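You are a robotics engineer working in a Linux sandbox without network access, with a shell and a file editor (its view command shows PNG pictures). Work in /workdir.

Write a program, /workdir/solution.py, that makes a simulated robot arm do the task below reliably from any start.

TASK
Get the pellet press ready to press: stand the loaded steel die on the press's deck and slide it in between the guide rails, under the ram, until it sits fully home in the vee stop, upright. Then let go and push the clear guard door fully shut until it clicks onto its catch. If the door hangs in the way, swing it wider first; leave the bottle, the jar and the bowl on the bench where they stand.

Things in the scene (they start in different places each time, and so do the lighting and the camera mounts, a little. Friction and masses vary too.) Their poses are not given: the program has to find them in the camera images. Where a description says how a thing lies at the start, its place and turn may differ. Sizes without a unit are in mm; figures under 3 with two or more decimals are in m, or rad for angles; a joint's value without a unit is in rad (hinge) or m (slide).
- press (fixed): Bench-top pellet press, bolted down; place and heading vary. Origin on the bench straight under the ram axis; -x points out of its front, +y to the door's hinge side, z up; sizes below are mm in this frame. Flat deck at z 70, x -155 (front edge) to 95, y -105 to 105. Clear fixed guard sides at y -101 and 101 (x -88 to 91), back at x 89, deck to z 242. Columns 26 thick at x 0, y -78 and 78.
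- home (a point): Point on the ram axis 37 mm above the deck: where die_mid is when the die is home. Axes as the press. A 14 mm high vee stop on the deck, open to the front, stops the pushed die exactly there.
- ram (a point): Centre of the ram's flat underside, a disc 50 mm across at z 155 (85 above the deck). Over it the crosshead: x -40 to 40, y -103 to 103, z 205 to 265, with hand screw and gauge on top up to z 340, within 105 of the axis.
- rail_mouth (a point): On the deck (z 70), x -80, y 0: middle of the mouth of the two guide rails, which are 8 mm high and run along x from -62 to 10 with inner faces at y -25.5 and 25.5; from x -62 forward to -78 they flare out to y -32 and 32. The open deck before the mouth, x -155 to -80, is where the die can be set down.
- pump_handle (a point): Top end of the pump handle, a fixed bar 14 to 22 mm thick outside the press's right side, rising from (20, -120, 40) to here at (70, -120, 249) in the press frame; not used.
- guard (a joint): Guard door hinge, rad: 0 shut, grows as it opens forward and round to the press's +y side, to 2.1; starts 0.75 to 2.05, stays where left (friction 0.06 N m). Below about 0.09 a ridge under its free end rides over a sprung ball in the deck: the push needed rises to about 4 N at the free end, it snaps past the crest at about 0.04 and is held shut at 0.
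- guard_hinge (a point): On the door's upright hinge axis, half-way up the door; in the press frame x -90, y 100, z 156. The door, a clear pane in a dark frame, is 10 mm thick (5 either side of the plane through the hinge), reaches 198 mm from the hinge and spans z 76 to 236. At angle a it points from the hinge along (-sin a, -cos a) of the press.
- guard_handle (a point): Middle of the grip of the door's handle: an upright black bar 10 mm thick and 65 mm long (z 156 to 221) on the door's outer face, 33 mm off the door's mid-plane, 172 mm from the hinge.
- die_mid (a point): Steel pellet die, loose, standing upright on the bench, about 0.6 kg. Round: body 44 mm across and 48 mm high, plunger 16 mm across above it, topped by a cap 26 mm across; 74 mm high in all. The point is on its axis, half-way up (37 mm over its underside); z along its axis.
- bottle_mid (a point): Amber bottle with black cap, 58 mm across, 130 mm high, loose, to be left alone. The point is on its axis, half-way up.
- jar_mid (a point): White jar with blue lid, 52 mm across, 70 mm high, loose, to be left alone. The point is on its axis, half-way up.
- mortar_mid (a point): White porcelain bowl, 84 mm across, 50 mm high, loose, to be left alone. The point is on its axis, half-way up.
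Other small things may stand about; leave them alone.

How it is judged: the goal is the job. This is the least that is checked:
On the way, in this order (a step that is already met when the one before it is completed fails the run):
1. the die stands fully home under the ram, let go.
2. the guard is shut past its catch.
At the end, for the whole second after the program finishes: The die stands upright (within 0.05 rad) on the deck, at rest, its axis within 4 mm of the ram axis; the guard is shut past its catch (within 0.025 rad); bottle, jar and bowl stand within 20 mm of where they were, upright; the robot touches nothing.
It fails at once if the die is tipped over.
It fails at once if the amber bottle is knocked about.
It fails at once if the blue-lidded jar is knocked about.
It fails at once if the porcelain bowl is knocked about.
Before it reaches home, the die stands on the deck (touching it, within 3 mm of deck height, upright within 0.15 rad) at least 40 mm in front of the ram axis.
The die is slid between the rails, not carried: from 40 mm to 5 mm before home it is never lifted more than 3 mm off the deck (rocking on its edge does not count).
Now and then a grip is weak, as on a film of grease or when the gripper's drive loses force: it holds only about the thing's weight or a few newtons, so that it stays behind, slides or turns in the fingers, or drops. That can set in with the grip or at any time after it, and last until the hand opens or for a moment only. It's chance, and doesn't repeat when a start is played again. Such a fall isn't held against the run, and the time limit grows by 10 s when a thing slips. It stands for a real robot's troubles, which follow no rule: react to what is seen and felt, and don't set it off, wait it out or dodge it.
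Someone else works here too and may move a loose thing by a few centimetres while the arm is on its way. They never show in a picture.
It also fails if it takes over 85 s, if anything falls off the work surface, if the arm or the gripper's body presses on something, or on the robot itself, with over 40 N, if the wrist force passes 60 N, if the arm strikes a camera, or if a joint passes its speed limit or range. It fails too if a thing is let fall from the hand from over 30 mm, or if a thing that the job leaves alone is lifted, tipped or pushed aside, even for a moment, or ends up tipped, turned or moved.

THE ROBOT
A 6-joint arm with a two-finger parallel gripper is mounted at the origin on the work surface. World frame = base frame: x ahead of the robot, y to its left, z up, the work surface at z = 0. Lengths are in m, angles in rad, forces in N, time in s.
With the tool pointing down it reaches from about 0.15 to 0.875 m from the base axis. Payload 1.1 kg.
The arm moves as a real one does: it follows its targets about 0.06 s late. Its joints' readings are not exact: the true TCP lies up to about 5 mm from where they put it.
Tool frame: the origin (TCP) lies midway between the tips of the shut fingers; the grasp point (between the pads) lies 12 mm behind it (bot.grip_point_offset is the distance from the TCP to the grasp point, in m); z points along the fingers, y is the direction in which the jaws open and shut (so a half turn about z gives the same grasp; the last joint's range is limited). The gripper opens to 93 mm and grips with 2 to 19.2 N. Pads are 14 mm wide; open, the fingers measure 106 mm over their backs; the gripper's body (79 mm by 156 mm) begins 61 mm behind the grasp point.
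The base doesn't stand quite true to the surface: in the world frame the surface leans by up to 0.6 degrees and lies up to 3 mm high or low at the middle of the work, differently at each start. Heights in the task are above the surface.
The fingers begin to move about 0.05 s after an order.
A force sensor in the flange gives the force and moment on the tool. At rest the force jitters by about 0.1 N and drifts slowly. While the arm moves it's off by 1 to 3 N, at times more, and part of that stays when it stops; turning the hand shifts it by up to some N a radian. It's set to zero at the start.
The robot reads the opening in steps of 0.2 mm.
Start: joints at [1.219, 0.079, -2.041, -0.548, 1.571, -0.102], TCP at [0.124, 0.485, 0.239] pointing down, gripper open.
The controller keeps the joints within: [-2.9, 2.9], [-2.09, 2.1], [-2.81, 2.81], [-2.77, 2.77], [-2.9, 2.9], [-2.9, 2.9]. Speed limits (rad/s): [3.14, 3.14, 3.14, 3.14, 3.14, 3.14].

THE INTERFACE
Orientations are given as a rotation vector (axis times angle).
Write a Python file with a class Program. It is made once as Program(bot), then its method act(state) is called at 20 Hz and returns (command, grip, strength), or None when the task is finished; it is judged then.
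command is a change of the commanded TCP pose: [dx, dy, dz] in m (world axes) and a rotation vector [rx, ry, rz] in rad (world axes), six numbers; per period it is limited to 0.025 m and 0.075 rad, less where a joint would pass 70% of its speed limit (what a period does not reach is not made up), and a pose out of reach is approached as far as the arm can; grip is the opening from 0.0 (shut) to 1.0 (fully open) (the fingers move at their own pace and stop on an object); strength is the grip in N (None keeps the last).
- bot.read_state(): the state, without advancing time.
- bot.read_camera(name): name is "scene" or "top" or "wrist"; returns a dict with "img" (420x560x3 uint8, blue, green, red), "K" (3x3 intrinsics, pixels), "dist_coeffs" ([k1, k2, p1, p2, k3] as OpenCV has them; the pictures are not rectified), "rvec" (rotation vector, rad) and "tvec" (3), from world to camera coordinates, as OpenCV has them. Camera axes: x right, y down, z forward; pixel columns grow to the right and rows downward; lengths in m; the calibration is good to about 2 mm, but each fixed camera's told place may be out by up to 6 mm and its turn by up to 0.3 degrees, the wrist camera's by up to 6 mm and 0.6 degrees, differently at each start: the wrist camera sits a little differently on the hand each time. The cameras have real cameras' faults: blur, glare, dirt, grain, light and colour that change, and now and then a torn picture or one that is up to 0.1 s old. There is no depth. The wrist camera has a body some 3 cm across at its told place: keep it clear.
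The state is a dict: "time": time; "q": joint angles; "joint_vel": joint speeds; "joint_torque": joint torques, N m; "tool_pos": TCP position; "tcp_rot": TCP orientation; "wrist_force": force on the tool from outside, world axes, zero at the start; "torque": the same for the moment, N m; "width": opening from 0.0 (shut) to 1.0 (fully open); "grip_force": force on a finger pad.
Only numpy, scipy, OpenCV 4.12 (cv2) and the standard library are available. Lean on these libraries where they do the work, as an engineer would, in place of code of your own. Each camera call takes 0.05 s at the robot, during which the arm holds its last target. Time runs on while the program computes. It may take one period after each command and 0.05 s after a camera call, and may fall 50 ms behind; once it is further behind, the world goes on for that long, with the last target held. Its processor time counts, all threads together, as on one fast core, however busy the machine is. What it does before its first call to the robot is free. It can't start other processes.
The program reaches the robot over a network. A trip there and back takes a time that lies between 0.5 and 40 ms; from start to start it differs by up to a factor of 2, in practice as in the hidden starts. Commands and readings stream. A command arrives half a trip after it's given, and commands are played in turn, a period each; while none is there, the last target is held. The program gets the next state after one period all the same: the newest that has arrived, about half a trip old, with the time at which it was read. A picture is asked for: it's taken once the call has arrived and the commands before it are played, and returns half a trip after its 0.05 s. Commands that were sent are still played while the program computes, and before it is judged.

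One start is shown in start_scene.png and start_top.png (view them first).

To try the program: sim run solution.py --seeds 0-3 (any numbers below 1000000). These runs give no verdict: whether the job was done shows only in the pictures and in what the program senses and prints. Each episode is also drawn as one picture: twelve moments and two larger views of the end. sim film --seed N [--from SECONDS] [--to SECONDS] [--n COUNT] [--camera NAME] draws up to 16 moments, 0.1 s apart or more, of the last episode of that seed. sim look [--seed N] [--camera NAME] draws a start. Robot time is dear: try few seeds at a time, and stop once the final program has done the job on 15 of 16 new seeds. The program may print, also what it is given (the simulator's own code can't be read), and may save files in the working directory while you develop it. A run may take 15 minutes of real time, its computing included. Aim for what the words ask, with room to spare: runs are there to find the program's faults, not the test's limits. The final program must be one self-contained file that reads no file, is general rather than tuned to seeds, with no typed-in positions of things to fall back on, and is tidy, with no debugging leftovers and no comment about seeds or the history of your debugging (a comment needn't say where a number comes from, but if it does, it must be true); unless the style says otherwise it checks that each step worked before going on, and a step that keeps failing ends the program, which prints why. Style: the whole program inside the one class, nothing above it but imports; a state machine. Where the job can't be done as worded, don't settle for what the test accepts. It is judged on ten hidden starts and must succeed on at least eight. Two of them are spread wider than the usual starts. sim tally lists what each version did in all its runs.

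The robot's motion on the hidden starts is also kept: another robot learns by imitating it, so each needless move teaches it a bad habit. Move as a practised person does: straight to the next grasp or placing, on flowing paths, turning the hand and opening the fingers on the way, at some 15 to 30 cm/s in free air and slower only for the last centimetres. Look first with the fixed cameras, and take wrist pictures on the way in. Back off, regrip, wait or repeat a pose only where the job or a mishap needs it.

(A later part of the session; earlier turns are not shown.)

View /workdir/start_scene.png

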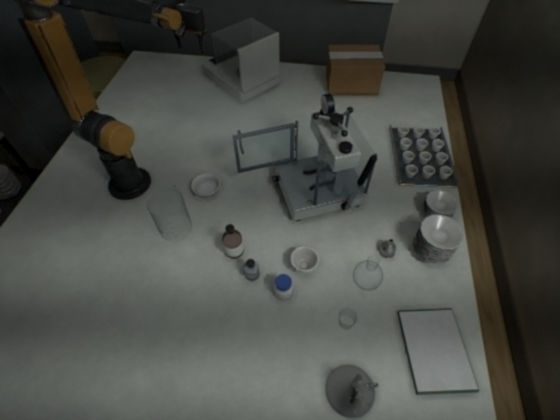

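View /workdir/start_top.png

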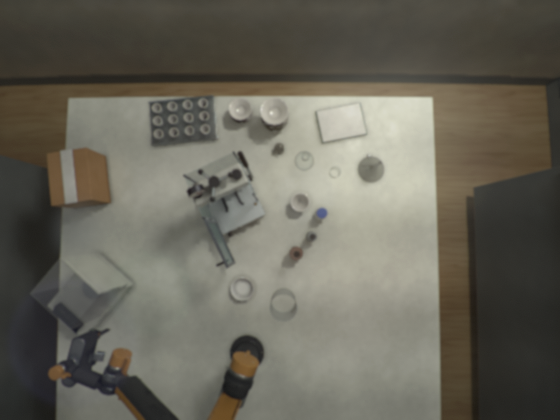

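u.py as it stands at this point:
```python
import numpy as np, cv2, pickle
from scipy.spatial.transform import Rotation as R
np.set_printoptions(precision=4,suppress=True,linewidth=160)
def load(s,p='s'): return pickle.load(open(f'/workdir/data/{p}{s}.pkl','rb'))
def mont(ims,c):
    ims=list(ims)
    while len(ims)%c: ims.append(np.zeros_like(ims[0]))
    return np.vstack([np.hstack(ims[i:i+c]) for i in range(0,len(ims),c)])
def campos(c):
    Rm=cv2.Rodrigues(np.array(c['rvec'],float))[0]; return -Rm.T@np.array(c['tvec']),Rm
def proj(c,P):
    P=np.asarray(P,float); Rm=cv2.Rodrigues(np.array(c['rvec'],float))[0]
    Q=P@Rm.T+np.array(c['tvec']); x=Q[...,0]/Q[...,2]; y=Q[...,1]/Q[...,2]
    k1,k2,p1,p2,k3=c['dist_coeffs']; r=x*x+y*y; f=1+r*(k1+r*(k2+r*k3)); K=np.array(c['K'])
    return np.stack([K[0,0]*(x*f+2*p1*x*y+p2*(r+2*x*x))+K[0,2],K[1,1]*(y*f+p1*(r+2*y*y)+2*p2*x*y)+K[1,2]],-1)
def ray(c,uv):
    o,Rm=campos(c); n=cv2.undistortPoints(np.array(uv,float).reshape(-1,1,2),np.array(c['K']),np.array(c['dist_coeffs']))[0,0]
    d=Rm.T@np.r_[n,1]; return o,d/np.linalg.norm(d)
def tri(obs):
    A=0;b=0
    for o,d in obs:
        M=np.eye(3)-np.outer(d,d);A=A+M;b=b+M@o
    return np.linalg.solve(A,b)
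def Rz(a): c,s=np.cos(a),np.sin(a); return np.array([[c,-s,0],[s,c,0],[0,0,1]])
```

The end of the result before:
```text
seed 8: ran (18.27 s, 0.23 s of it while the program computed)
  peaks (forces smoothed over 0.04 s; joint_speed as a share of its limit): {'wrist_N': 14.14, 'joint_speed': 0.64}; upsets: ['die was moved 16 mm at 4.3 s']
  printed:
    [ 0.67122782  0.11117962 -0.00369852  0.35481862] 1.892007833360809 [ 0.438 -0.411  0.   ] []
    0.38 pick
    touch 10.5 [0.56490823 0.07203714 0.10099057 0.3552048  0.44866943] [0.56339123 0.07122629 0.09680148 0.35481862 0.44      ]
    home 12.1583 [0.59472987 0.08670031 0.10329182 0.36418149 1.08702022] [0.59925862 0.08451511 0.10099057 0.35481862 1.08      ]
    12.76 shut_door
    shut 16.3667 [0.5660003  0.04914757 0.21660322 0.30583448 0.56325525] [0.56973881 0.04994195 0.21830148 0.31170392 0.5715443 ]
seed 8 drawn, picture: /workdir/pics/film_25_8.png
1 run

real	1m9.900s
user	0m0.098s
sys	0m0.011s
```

View /workdir/pics/film_25_8.png

```bash
cd /workdir; cat > show.py <<'E'
from u import *
import sys
d=load(sys.argv[1],'r'); a,b=float(sys.argv[2]),float(sys.argv[3]); k=int(sys.argv[4]) if len(sys.argv)>4 else 1
for l in d['log'][::k]:
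    s=l['state']
    if a<=s['time']<=b:
        P=l['press']; T=Rz(P[3]).T
        f=lambda v,n=1:' '.join('%6.*f'%(n,x) for x in v)
        print('%5.2f %-9s'%(s['time'],l['step'][:9]),'cmd',f(1000*T@(l['pose'][:3]-P[:3])),f(l['pose'][4:],2),'| meas',f(1000*T@(l['meas'][:3]-P[:3])),f(l['meas'][4:],2),'| F',f(T@s['wrist_force']),'| w %.1f g %.1f'%(s['width']*93,s['grip_force']),'cpu %d'%(l['cpu']*1000))
E
cat > pics.py <<'E'
from u import *
import sys
d=load(sys.argv[1],'r'); ims=[]
for p in d['pics'][2:]:
    im=p['shot']['img'].copy(); cv2.putText(im,'%s %.2f'%(p['step'],p['state']['time']),(5,15),0,.5,(0,0,255)); ims.append(im)
cv2.imwrite('a.png',mont(ims,4))
E
python3 pics.py 8; python3 show.py 8 4 18.3 2
```

View /workdir/a.png

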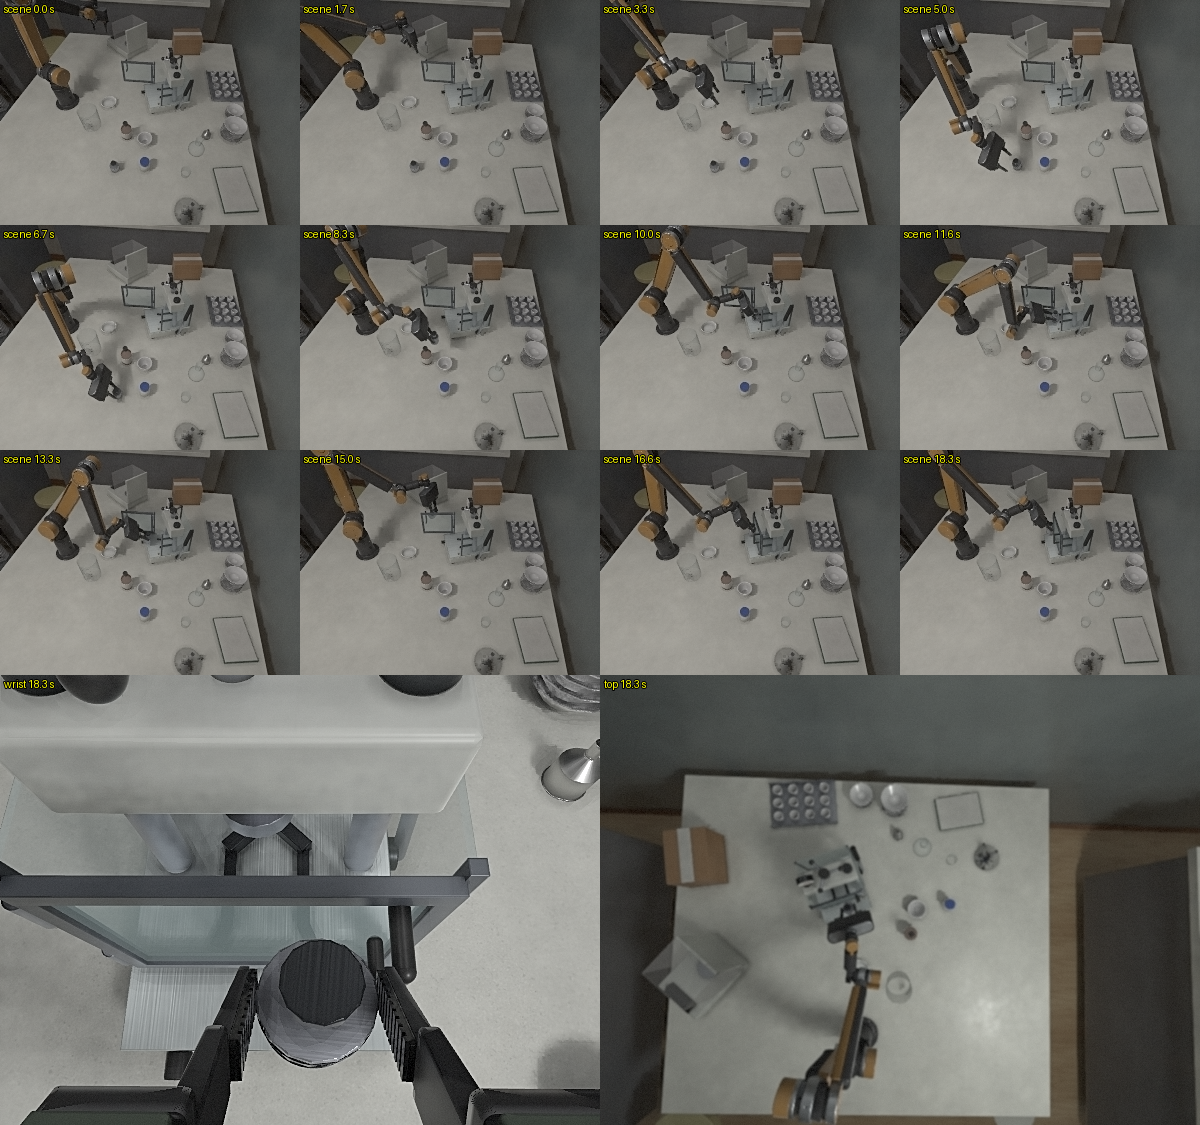

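```text
 4.03 pick      cmd -440.8 -336.9  202.5   0.42 | meas -427.7 -311.9  210.5   0.42 | F   -0.2    7.8   -1.2 | w 75.0 g 0.0 cpu 0
 4.13 pick      cmd -452.5 -359.3  195.0   0.43 | meas -440.9 -335.4  204.4   0.42 | F   -0.4    6.6   -2.6 | w 75.0 g 0.0 cpu 0
 4.23 pick      cmd -459.4 -376.6  185.2   0.44 | meas -452.8 -358.0  197.3   0.43 | F   -1.7    6.6   -2.5 | w 75.0 g 0.0 cpu 0
 4.33 pick      cmd -460.3 -387.5  172.7   0.44 | meas -460.1 -375.5  187.3   0.44 | F    0.1    6.4   -3.4 | w 75.0 g 0.0 cpu 0
 4.43 pick      cmd -454.1 -391.9  155.7   0.44 | meas -461.1 -386.6  175.3   0.44 | F   -0.2    5.1   -1.8 | w 75.0 g 0.0 cpu 0
 4.53 pick      cmd -446.9 -394.2  139.6   0.44 | meas -455.9 -391.9  159.1   0.44 | F   -0.5    6.9   -1.6 | w 75.0 g 0.0 cpu 0
 4.63 pick      cmd -441.9 -395.7  128.7   0.44 | meas -448.4 -392.9  141.1   0.44 | F    0.7    6.5   -2.6 | w 75.0 g 0.0 cpu 39
 4.78 pick      cmd -433.3 -398.4  109.4   0.44 | meas -442.7 -395.9  132.1   0.45 | F   -0.1    6.8   -1.5 | w 75.0 g 0.0 cpu 0
 4.88 pick      cmd -426.6 -400.4   94.6   0.44 | meas -434.3 -399.1  114.8   0.45 | F    0.8    6.0   -1.6 | w 75.0 g 0.0 cpu 0
 4.98 pick      cmd -424.5 -401.1   90.0   0.44 | meas -427.4 -399.6   96.3   0.44 | F   -0.7    6.5   -2.8 | w 75.0 g 0.0 cpu 1
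 5.13 pick      cmd -420.5 -402.3   80.9   0.44 | meas -424.5 -400.6   90.5   0.44 | F   -0.9    6.9   -1.8 | w 75.0 g 0.0 cpu 0
 5.23 pick      cmd -416.4 -403.6   71.9   0.44 | meas -420.6 -403.2   85.0   0.45 | F   -0.3    6.2   -2.0 | w 75.0 g 0.0 cpu 0
 5.33 pick      cmd -412.3 -404.8   62.8   0.44 | meas -416.3 -403.5   73.7   0.44 | F   -1.2    6.9   -2.5 | w 75.0 g 0.0 cpu 1
 5.43 pick      cmd -408.3 -406.1   53.8   0.44 | meas -412.0 -404.4   63.7   0.44 | F   -0.7    6.0   -2.0 | w 75.0 g 0.0 cpu 0
 5.53 pick      cmd -404.2 -407.4   44.7   0.44 | meas -406.6 -406.6   56.7   0.45 | F   -2.6   10.1   11.0 | w 75.0 g 5.7 cpu 0
 5.63 pick      cmd -400.8 -408.4   37.3   0.44 | meas -403.7 -407.1   45.8   0.44 | F   -0.4    6.2   -1.3 | w 75.0 g 0.0 cpu 0
 5.73 pick      cmd -400.2 -408.6   35.9   0.44 | meas -400.5 -407.2   36.9   0.44 | F   -0.3    6.8   -3.2 | w 75.0 g 0.0 cpu 0
 5.83 pick      cmd -400.1 -408.6   35.7   0.44 | meas -399.8 -407.5   35.4   0.44 | F    0.4    6.5   -2.5 | w 75.0 g 0.0 cpu 20
 5.99 pick      cmd -400.1 -408.6   35.7   0.44 | meas -399.5 -407.7   35.7   0.44 | F    1.5   10.2   -3.0 | w 68.7 g 2.7 cpu 0
 6.09 pick      cmd -400.1 -408.6   35.7   0.44 | meas -399.6 -407.9   35.8   0.44 | F    3.8   -1.0   -7.0 | w 43.1 g 12.7 cpu 0
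 6.19 pick      cmd -400.1 -408.6   35.7   0.44 | meas -399.7 -408.1   35.8   0.44 | F   -0.5    6.1   -3.3 | w 42.8 g 19.2 cpu 0
 6.29 pick      cmd -400.1 -408.6   35.7   0.44 | meas -399.8 -408.1   35.8   0.44 | F    0.1    5.9   -4.7 | w 42.8 g 19.2 cpu 0
 6.39 pick      cmd -400.1 -408.6   35.7   0.44 | meas -399.8 -408.1   35.8   0.44 | F    0.4    6.1   -5.3 | w 42.8 g 19.2 cpu 0
 6.49 pick      cmd -400.1 -408.6   35.7   0.44 | meas -399.8 -408.0   35.8   0.44 | F   -0.0    5.9   -6.2 | w 42.8 g 19.2 cpu 0
 6.59 pick      cmd -400.1 -408.6   37.9   0.44 | meas -399.8 -408.0   35.9   0.44 | F    0.0    5.7   -6.7 | w 42.8 g 19.2 cpu 25
 6.74 pick      cmd -400.1 -408.6   49.2   0.44 | meas -400.1 -407.4   37.1   0.44 | F    0.3    6.3   -9.0 | w 42.8 g 19.2 cpu 0
 6.84 pick      cmd -400.1 -408.6   69.4   0.44 | meas -400.3 -406.8   47.3   0.44 | F   -0.9    6.4   -9.8 | w 42.8 g 19.2 cpu 0
 6.94 pick      cmd -400.1 -408.6   96.9   0.44 | meas -400.3 -407.0   67.7   0.44 | F   -0.5    6.9   -7.8 | w 42.8 g 19.2 cpu 0
 7.04 pick      cmd -400.1 -408.6  124.9   0.44 | meas -400.1 -407.4   95.8   0.44 | F    0.7    7.3   -7.9 | w 42.8 g 19.2 cpu 0
 7.14 pick      cmd -398.9 -406.6  146.9   0.44 | meas -400.1 -407.5  124.9   0.44 | F    0.5    6.7   -6.5 | w 42.8 g 19.2 cpu 0
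 7.24 pick      cmd -394.7 -399.9  164.6   0.44 | meas -399.6 -405.9  148.3   0.44 | F   -1.2    5.4   -8.0 | w 42.8 g 19.2 cpu 0
 7.34 pick      cmd -387.5 -388.0  176.9   0.44 | meas -395.8 -400.2  165.9   0.44 | F   -0.4    5.3   -8.5 | w 42.8 g 19.2 cpu 0
 7.44 pick      cmd -378.1 -372.7  182.5   0.44 | meas -388.5 -388.6  178.7   0.44 | F   -1.6    5.9   -7.5 | w 42.8 g 19.2 cpu 0
 7.54 pick      cmd -366.3 -353.5  183.3   0.44 | meas -379.0 -373.0  184.3   0.44 | F    0.3    5.5   -6.0 | w 42.8 g 19.2 cpu 0
 7.64 pick      cmd -351.8 -330.0  182.3   0.44 | meas -367.0 -353.3  184.3   0.44 | F   -1.1    6.0   -7.8 | w 42.8 g 19.2 cpu 0
 7.74 pick      cmd -337.4 -306.4  181.2   0.44 | meas -352.4 -329.3  182.4   0.44 | F    0.3    6.1   -6.8 | w 42.8 g 19.2 cpu 0
 7.84 pick      cmd -322.9 -282.8  180.2   0.44 | meas -337.8 -305.5  181.3   0.44 | F   -1.2    7.4   -7.3 | w 42.8 g 19.2 cpu 0
 7.94 pick      cmd -308.4 -259.3  179.2   0.44 | meas -323.2 -282.0  180.4   0.44 | F   -1.4    4.8   -8.6 | w 42.8 g 19.2 cpu 0
 8.04 pick      cmd -294.0 -235.7  178.1   0.44 | meas -308.8 -258.4  179.4   0.44 | F   -0.2    5.9   -8.5 | w 42.8 g 19.2 cpu 0
 8.14 pick      cmd -279.5 -212.2  177.1   0.44 | meas -294.3 -234.9  178.4   0.44 | F   -1.8    6.2   -7.8 | w 42.8 g 19.2 cpu 1
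 8.24 pick      cmd -265.1 -188.6  176.1   0.44 | meas -279.8 -211.4  177.4   0.44 | F   -1.3    5.3   -7.0 | w 42.8 g 19.2 cpu 0
 8.34 pick      cmd -250.6 -165.0  175.0   0.44 | meas -265.4 -187.9  176.4   0.44 | F    0.3    5.1   -7.8 | w 42.8 g 19.2 cpu 0
 8.44 pick      cmd -236.1 -141.5  174.0   0.44 | meas -250.9 -164.4  176.0   0.44 | F   -0.8    5.8   -8.3 | w 42.8 g 19.2 cpu 0
 8.54 pick      cmd -221.7 -117.9  173.0   0.44 | meas -236.3 -141.0  175.9   0.44 | F   -0.5    6.2   -7.5 | w 42.8 g 19.2 cpu 0
 8.64 pick      cmd -207.2  -94.4  171.8   0.44 | meas -221.8 -117.4  175.0   0.44 | F   -1.1    5.5   -7.0 | w 42.8 g 19.2 cpu 0
 8.74 pick      cmd -191.6  -71.6  169.2   0.44 | meas -207.9  -93.4  173.2   0.44 | F   -1.6    6.8   -7.7 | w 42.8 g 19.2 cpu 0
 8.84 pick      cmd -174.4  -50.4  163.9   0.44 | meas -192.6  -70.6  170.7   0.44 | F   -0.6    5.0   -9.3 | w 42.8 g 19.2 cpu 0
 8.94 pick      cmd -155.5  -31.6  155.4   0.44 | meas -175.2  -49.4  165.8   0.44 | F   -0.1    4.8   -8.0 | w 42.8 g 19.2 cpu 0
 9.04 pick      cmd -136.3  -16.4  144.5   0.44 | meas -156.3  -30.6  157.6   0.44 | F   -0.1    5.1   -7.2 | w 42.8 g 19.2 cpu 0
 9.14 pick      cmd -122.8   -6.0  136.6   0.44 | meas -137.3  -15.0  146.2   0.44 | F   -0.1    4.3   -7.2 | w 42.8 g 19.2 cpu 0
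 9.24 pick      cmd -115.8   -0.6  132.5   0.44 | meas -123.8   -4.0  136.8   0.44 | F   -0.6    6.4   -8.1 | w 42.8 g 19.2 cpu 0
 9.34 pick      cmd -115.0   -0.0  130.5   0.44 | meas -116.6    1.1  132.7   0.44 | F   -0.1    5.7   -8.1 | w 42.8 g 19.2 cpu 45
 9.55 pick      cmd -115.0   -0.0  127.5   0.44 | meas -114.7    0.9  132.5   0.44 | F   -1.2    5.9   -7.2 | w 42.8 g 19.2 cpu 0
 9.65 pick      cmd -115.0   -0.0  124.5   0.44 | meas -114.7    0.7  129.2   0.44 | F   -1.3    5.0   -7.3 | w 42.8 g 19.2 cpu 0
 9.75 pick      cmd -115.0   -0.0  121.5   0.44 | meas -114.8    0.6  125.5   0.44 | F   -0.4    4.6   -7.3 | w 42.8 g 19.2 cpu 0
 9.85 pick      cmd -115.0   -0.0  118.5   0.44 | meas -114.7    0.5  122.3   0.44 | F   -0.9    4.9   -7.5 | w 42.8 g 19.2 cpu 0
 9.95 pick      cmd -115.0   -0.0  115.5   0.44 | meas -114.7    0.5  119.2   0.44 | F   -0.5    4.8   -6.8 | w 42.8 g 19.2 cpu 0
10.05 pick      cmd -115.0   -0.0  112.5   0.44 | meas -114.6    0.5  116.2   0.44 | F   -1.0    5.0   -7.7 | w 42.8 g 19.2 cpu 0
10.15 pick      cmd -115.0   -0.0  109.5   0.44 | meas -114.6    0.5  113.2   0.44 | F   -0.8    4.7   -7.7 | w 42.8 g 19.2 cpu 0
10.25 pick      cmd -115.0   -0.0  106.5   0.44 | meas -114.6    0.5  110.2   0.44 | F   -0.3    4.9   -7.1 | w 42.8 g 19.2 cpu 0
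10.35 pick      cmd -115.0   -0.0  103.5   0.44 | meas -114.6    0.5  107.2   0.44 | F   -0.2    4.8   -7.4 | w 42.8 g 19.2 cpu 0
10.45 pick      cmd -115.0   -0.0  100.5   0.44 | meas -114.3    0.4  104.8   0.44 | F   -2.4    5.0   -3.1 | w 42.8 g 19.2 cpu 0
10.60 pick      cmd -115.0   -0.0  100.7   0.47 | meas -112.4   -0.1  104.2   0.45 | F   -1.7    5.6    0.4 | w 43.5 g 2.0 cpu 0
10.70 pick      cmd -115.0   -0.0  101.2   0.54 | meas -112.6   -0.0  104.3   0.48 | F   -0.3    5.2   -5.9 | w 43.5 g 2.0 cpu 1
10.80 pick      cmd -115.0   -0.0  101.8   0.63 | meas -112.8    0.1  104.6   0.55 | F   -0.4    5.1   -5.9 | w 43.5 g 2.0 cpu 1
10.90 pick      cmd -115.0   -0.0  102.4   0.72 | meas -113.3    0.1  104.2   0.64 | F   -0.7    5.2   -6.9 | w 43.5 g 2.0 cpu 0
11.00 pick      cmd -115.0   -0.0  103.0   0.81 | meas -113.8    0.1  103.9   0.73 | F   -0.2    5.4   -6.6 | w 43.5 g 2.0 cpu 0
11.10 pick      cmd -115.0   -0.0  103.5   0.91 | meas -114.5    0.3  103.8   0.82 | F   -0.0    5.1   -8.4 | w 43.5 g 2.0 cpu 0
11.20 pick      cmd -115.0   -0.0  104.1   1.00 | meas -114.5    0.3  104.3   0.91 | F   -0.4    5.7   -8.0 | w 43.5 g 2.0 cpu 0
11.30 pick      cmd -115.0   -0.0  104.5   1.06 | meas -114.5    0.2  104.5   1.00 | F    0.7    5.2   -7.5 | w 43.5 g 2.0 cpu 0
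11.40 pick      cmd -115.0   -0.0  104.6   1.07 | meas -114.6    0.2  103.9   1.06 | F    1.0    5.3   -6.6 | w 43.5 g 2.0 cpu 0
11.50 pick      cmd -115.0   -0.0  104.7   1.08 | meas -114.6    0.2  103.9   1.07 | F    0.9    5.2   -9.1 | w 43.5 g 2.0 cpu 0
11.71 pick      cmd -108.7   -0.0  104.7   1.08 | meas -114.5    0.3  105.0   1.08 | F   -0.8    5.2  -10.1 | w 43.1 g 12.0 cpu 0
11.81 pick      cmd -100.8   -0.0  104.7   1.08 | meas -109.1   -0.5  104.9   1.08 | F   -0.4    4.3   -8.7 | w 43.1 g 12.0 cpu 0
11.91 pick      cmd  -92.8    0.0  104.7   1.08 | meas -100.5   -0.3  104.9   1.08 | F   -0.0    4.2  -10.2 | w 43.1 g 12.0 cpu 0
12.01 pick      cmd  -84.8    0.0  104.7   1.08 | meas  -92.3    0.6  105.3   1.08 | F   -1.4    7.2   -9.8 | w 43.1 g 12.0 cpu 0
12.11 pick      cmd  -76.7   -0.0  104.7   1.08 | meas  -84.4    2.8  106.3   1.09 | F   -4.5   12.0   -5.7 | w 43.1 g 12.0 cpu 0
12.31 pick      cmd  -76.7   -0.0  104.7   1.08 | meas  -75.4    4.7  107.1   1.09 | F   -1.6   12.8   -8.0 | w 43.1 g 12.1 cpu 0
12.41 pick      cmd  -76.7   -0.0  104.7   1.08 | meas  -75.2    1.8  107.5   1.09 | F    0.5    5.2   -6.1 | w 57.6 g 0.2 cpu 0
12.51 pick      cmd  -76.7   -0.0  104.7   1.08 | meas  -75.3    0.9  107.5   1.09 | F    0.4    5.0   -5.5 | w 61.4 g 0.0 cpu 0
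12.61 pick      cmd  -71.0   -0.0  108.1   1.08 | meas  -75.4    0.4  107.2   1.09 | F   -0.2    5.2   -5.2 | w 61.9 g 0.0 cpu 1
12.71 pick      cmd  -60.0    0.0  114.7   1.08 | meas  -71.1   -0.4  107.2   1.08 | F   -1.0    5.5   -6.6 | w 61.9 g 0.2 cpu 0
12.87 shut_door cmd  -79.2    0.0  121.5   1.05 | meas  -60.1   -0.1  116.2   1.08 | F    3.0    3.3   -6.1 | w 61.9 g 0.0 cpu 0
12.97 shut_door cmd -103.9    0.0  130.2   1.00 | meas  -77.9    2.2  119.7   1.05 | F    5.5    9.5   -7.1 | w 43.8 g 5.4 cpu 0
13.07 shut_door cmd -128.0    0.8  139.7   0.95 | meas -103.4    1.1  127.3   1.00 | F    0.6    4.2  -10.9 | w 43.5 g 11.9 cpu 0
13.17 shut_door cmd -147.4    3.9  151.0   0.90 | meas -127.6    1.1  136.9   0.95 | F    0.2    4.6  -11.3 | w 43.5 g 11.9 cpu 0
13.27 shut_door cmd -162.8   10.0  164.8   0.83 | meas -147.6    3.3  147.9   0.89 | F    0.2    5.1  -10.6 | w 43.5 g 11.9 cpu 0
13.37 shut_door cmd -172.2   17.7  178.8   0.76 | meas -163.1    8.6  161.2   0.82 | F   -1.9    5.7   -9.8 | w 43.5 g 11.9 cpu 0
13.47 shut_door cmd -178.8   26.8  193.7   0.69 | meas -172.6   16.5  175.7   0.75 | F   -1.6    5.5   -9.7 | w 43.5 g 11.9 cpu 0
13.57 shut_door cmd -185.2   36.0  208.7   0.62 | meas -179.1   26.4  191.2   0.68 | F   -0.5    4.8   -9.1 | w 43.5 g 11.9 cpu 0
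13.67 shut_door cmd -191.6   45.2  223.6   0.55 | meas -185.6   36.1  206.5   0.61 | F    0.6    5.9   -8.6 | w 43.5 g 11.9 cpu 0
13.77 shut_door cmd -198.0   54.3  238.5   0.48 | meas -192.9   45.7  220.7   0.54 | F    0.1    7.6   -7.8 | w 43.5 g 11.9 cpu 0
13.87 shut_door cmd -204.4   63.5  253.4   0.41 | meas -199.4   55.0  235.8   0.47 | F   -0.1    6.6   -7.2 | w 43.5 g 11.9 cpu 0
13.97 shut_door cmd -210.8   72.6  268.4   0.33 | meas -205.8   64.2  250.9   0.40 | F    0.3    6.7   -7.2 | w 43.5 g 11.9 cpu 0
14.07 shut_door cmd -215.5   82.9  281.2   0.27 | meas -212.2   73.3  266.0   0.33 | F   -0.9    8.1   -7.3 | w 43.5 g 11.9 cpu 0
14.17 shut_door cmd -217.4   97.2  291.6   0.22 | meas -216.6   83.4  280.1   0.27 | F    0.5    7.1   -6.4 | w 43.5 g 11.9 cpu 0
14.27 shut_door cmd -215.3  115.6  298.1   0.19 | meas -218.6   96.8  289.9   0.22 | F    1.3    7.3   -6.3 | w 43.5 g 11.9 cpu 1
14.37 shut_door cmd -208.5  139.8  299.8   0.18 | meas -216.5  115.0  297.1   0.19 | F    1.2    7.5   -6.3 | w 43.5 g 11.9 cpu 0
14.47 shut_door cmd -201.5  160.8  294.6   0.18 | meas -209.5  139.0  300.2   0.19 | F    2.1    8.1   -5.0 | w 43.5 g 12.0 cpu 0
14.57 shut_door cmd -197.4  173.1  282.3   0.18 | meas -202.7  161.1  294.5   0.18 | F    1.1   10.1   -5.2 | w 43.5 g 12.0 cpu 0
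14.67 shut_door cmd -196.0  177.3  263.9   0.18 | meas -198.0  174.1  282.6   0.18 | F    1.2    8.6   -5.0 | w 43.5 g 12.0 cpu 0
14.77 shut_door cmd -196.6  175.6  239.9   0.18 | meas -196.1  178.2  265.1   0.19 | F    2.2    9.1   -6.4 | w 43.5 g 12.0 cpu 0
14.87 shut_door cmd -198.8  169.0  225.7   0.18 | meas -197.0  177.2  241.2   0.18 | F    2.4   10.9   -6.4 | w 43.5 g 11.9 cpu 0
14.97 shut_door cmd -203.3  155.4  222.7   0.19 | meas -200.5  170.7  224.0   0.18 | F    1.9   10.4   -6.9 | w 43.5 g 13.4 cpu 1
15.07 shut_door cmd -209.9  135.3  222.0   0.21 | meas -203.9  157.5  220.7   0.18 | F    3.0   10.2   -5.6 | w 43.5 g 13.2 cpu 0
15.17 shut_door cmd -214.3  112.9  222.0   0.25 | meas -209.6  137.3  221.3   0.21 | F    3.3    9.8   -7.8 | w 43.5 g 13.4 cpu 0
15.27 shut_door cmd -214.6   90.0  222.0   0.29 | meas -214.6  114.8  221.4   0.25 | F    2.2    9.9   -7.9 | w 43.5 g 13.2 cpu 1
15.37 shut_door cmd -210.7   67.5  222.0   0.33 | meas -215.0   91.9  222.3   0.29 | F    0.6    9.2   -8.3 | w 43.5 g 13.1 cpu 0
15.47 shut_door cmd -202.7   46.0  222.0   0.37 | meas -211.1   69.2  222.8   0.33 | F   -0.5    8.9   -6.1 | w 43.5 g 13.1 cpu 0
15.57 shut_door cmd -191.0   26.4  222.0   0.41 | meas -203.9   47.7  222.0   0.37 | F   -0.8    8.6   -7.2 | w 43.5 g 12.0 cpu 0
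15.67 shut_door cmd -175.9    9.2  222.0   0.45 | meas -192.8   28.0  221.0   0.41 | F   -0.3    7.2   -7.0 | w 43.5 g 11.9 cpu 0
15.77 shut_door cmd -157.9   -4.9  222.0   0.49 | meas -177.7   10.6  221.0   0.45 | F   -0.8    4.2   -9.7 | w 43.5 g 11.9 cpu 0
15.87 shut_door cmd -139.8  -14.6  222.0   0.53 | meas -159.7   -3.8  220.8   0.49 | F   -1.7    5.0   -7.5 | w 43.5 g 11.9 cpu 1
15.97 shut_door cmd -127.6  -19.3  222.0   0.55 | meas -141.6  -14.1  220.4   0.52 | F   -1.3    3.9   -9.8 | w 43.5 g 11.9 cpu 0
16.07 shut_door cmd -122.5  -21.2  222.0   0.56 | meas -129.7  -18.9  219.3   0.54 | F   -6.7    5.1   -8.1 | w 43.5 g 12.0 cpu 0
16.17 shut_door cmd -120.4  -21.7  222.0   0.57 | meas -123.5  -20.5  220.4   0.56 | F    0.3    5.0   -9.0 | w 43.5 g 11.9 cpu 0
16.27 shut_door cmd -117.8  -22.0  222.0   0.57 | meas -121.4  -21.1  221.6   0.56 | F  -10.7    5.9   -7.0 | w 43.5 g 12.0 cpu 0
16.37 shut_door cmd -117.8  -22.3  223.6   0.57 | meas -120.2  -21.6  220.3   0.56 | F  -14.4    5.3   -7.1 | w 43.5 g 12.0 cpu 2
16.47 shut_door cmd -124.7  -23.2  231.8   0.58 | meas -119.9  -21.9  220.8   0.57 | F   -4.9    5.1  -11.5 | w 43.5 g 12.0 cpu 0
16.57 shut_door cmd -134.6  -24.4  243.6   0.59 | meas -123.8  -22.1  230.8   0.58 | F   -0.2    4.2   -9.0 | w 43.5 g 12.0 cpu 0
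16.67 shut_door cmd -138.8  -24.9  248.6   0.60 | meas -133.3  -23.7  243.8   0.60 | F   -1.9    5.0   -8.1 | w 43.5 g 12.0 cpu 1
16.77 shut_door cmd -140.0  -25.0  250.0   0.60 | meas -137.8  -24.8  251.1   0.60 | F   -1.3    5.9   -7.6 | w 43.5 g 12.0 cpu 0
```

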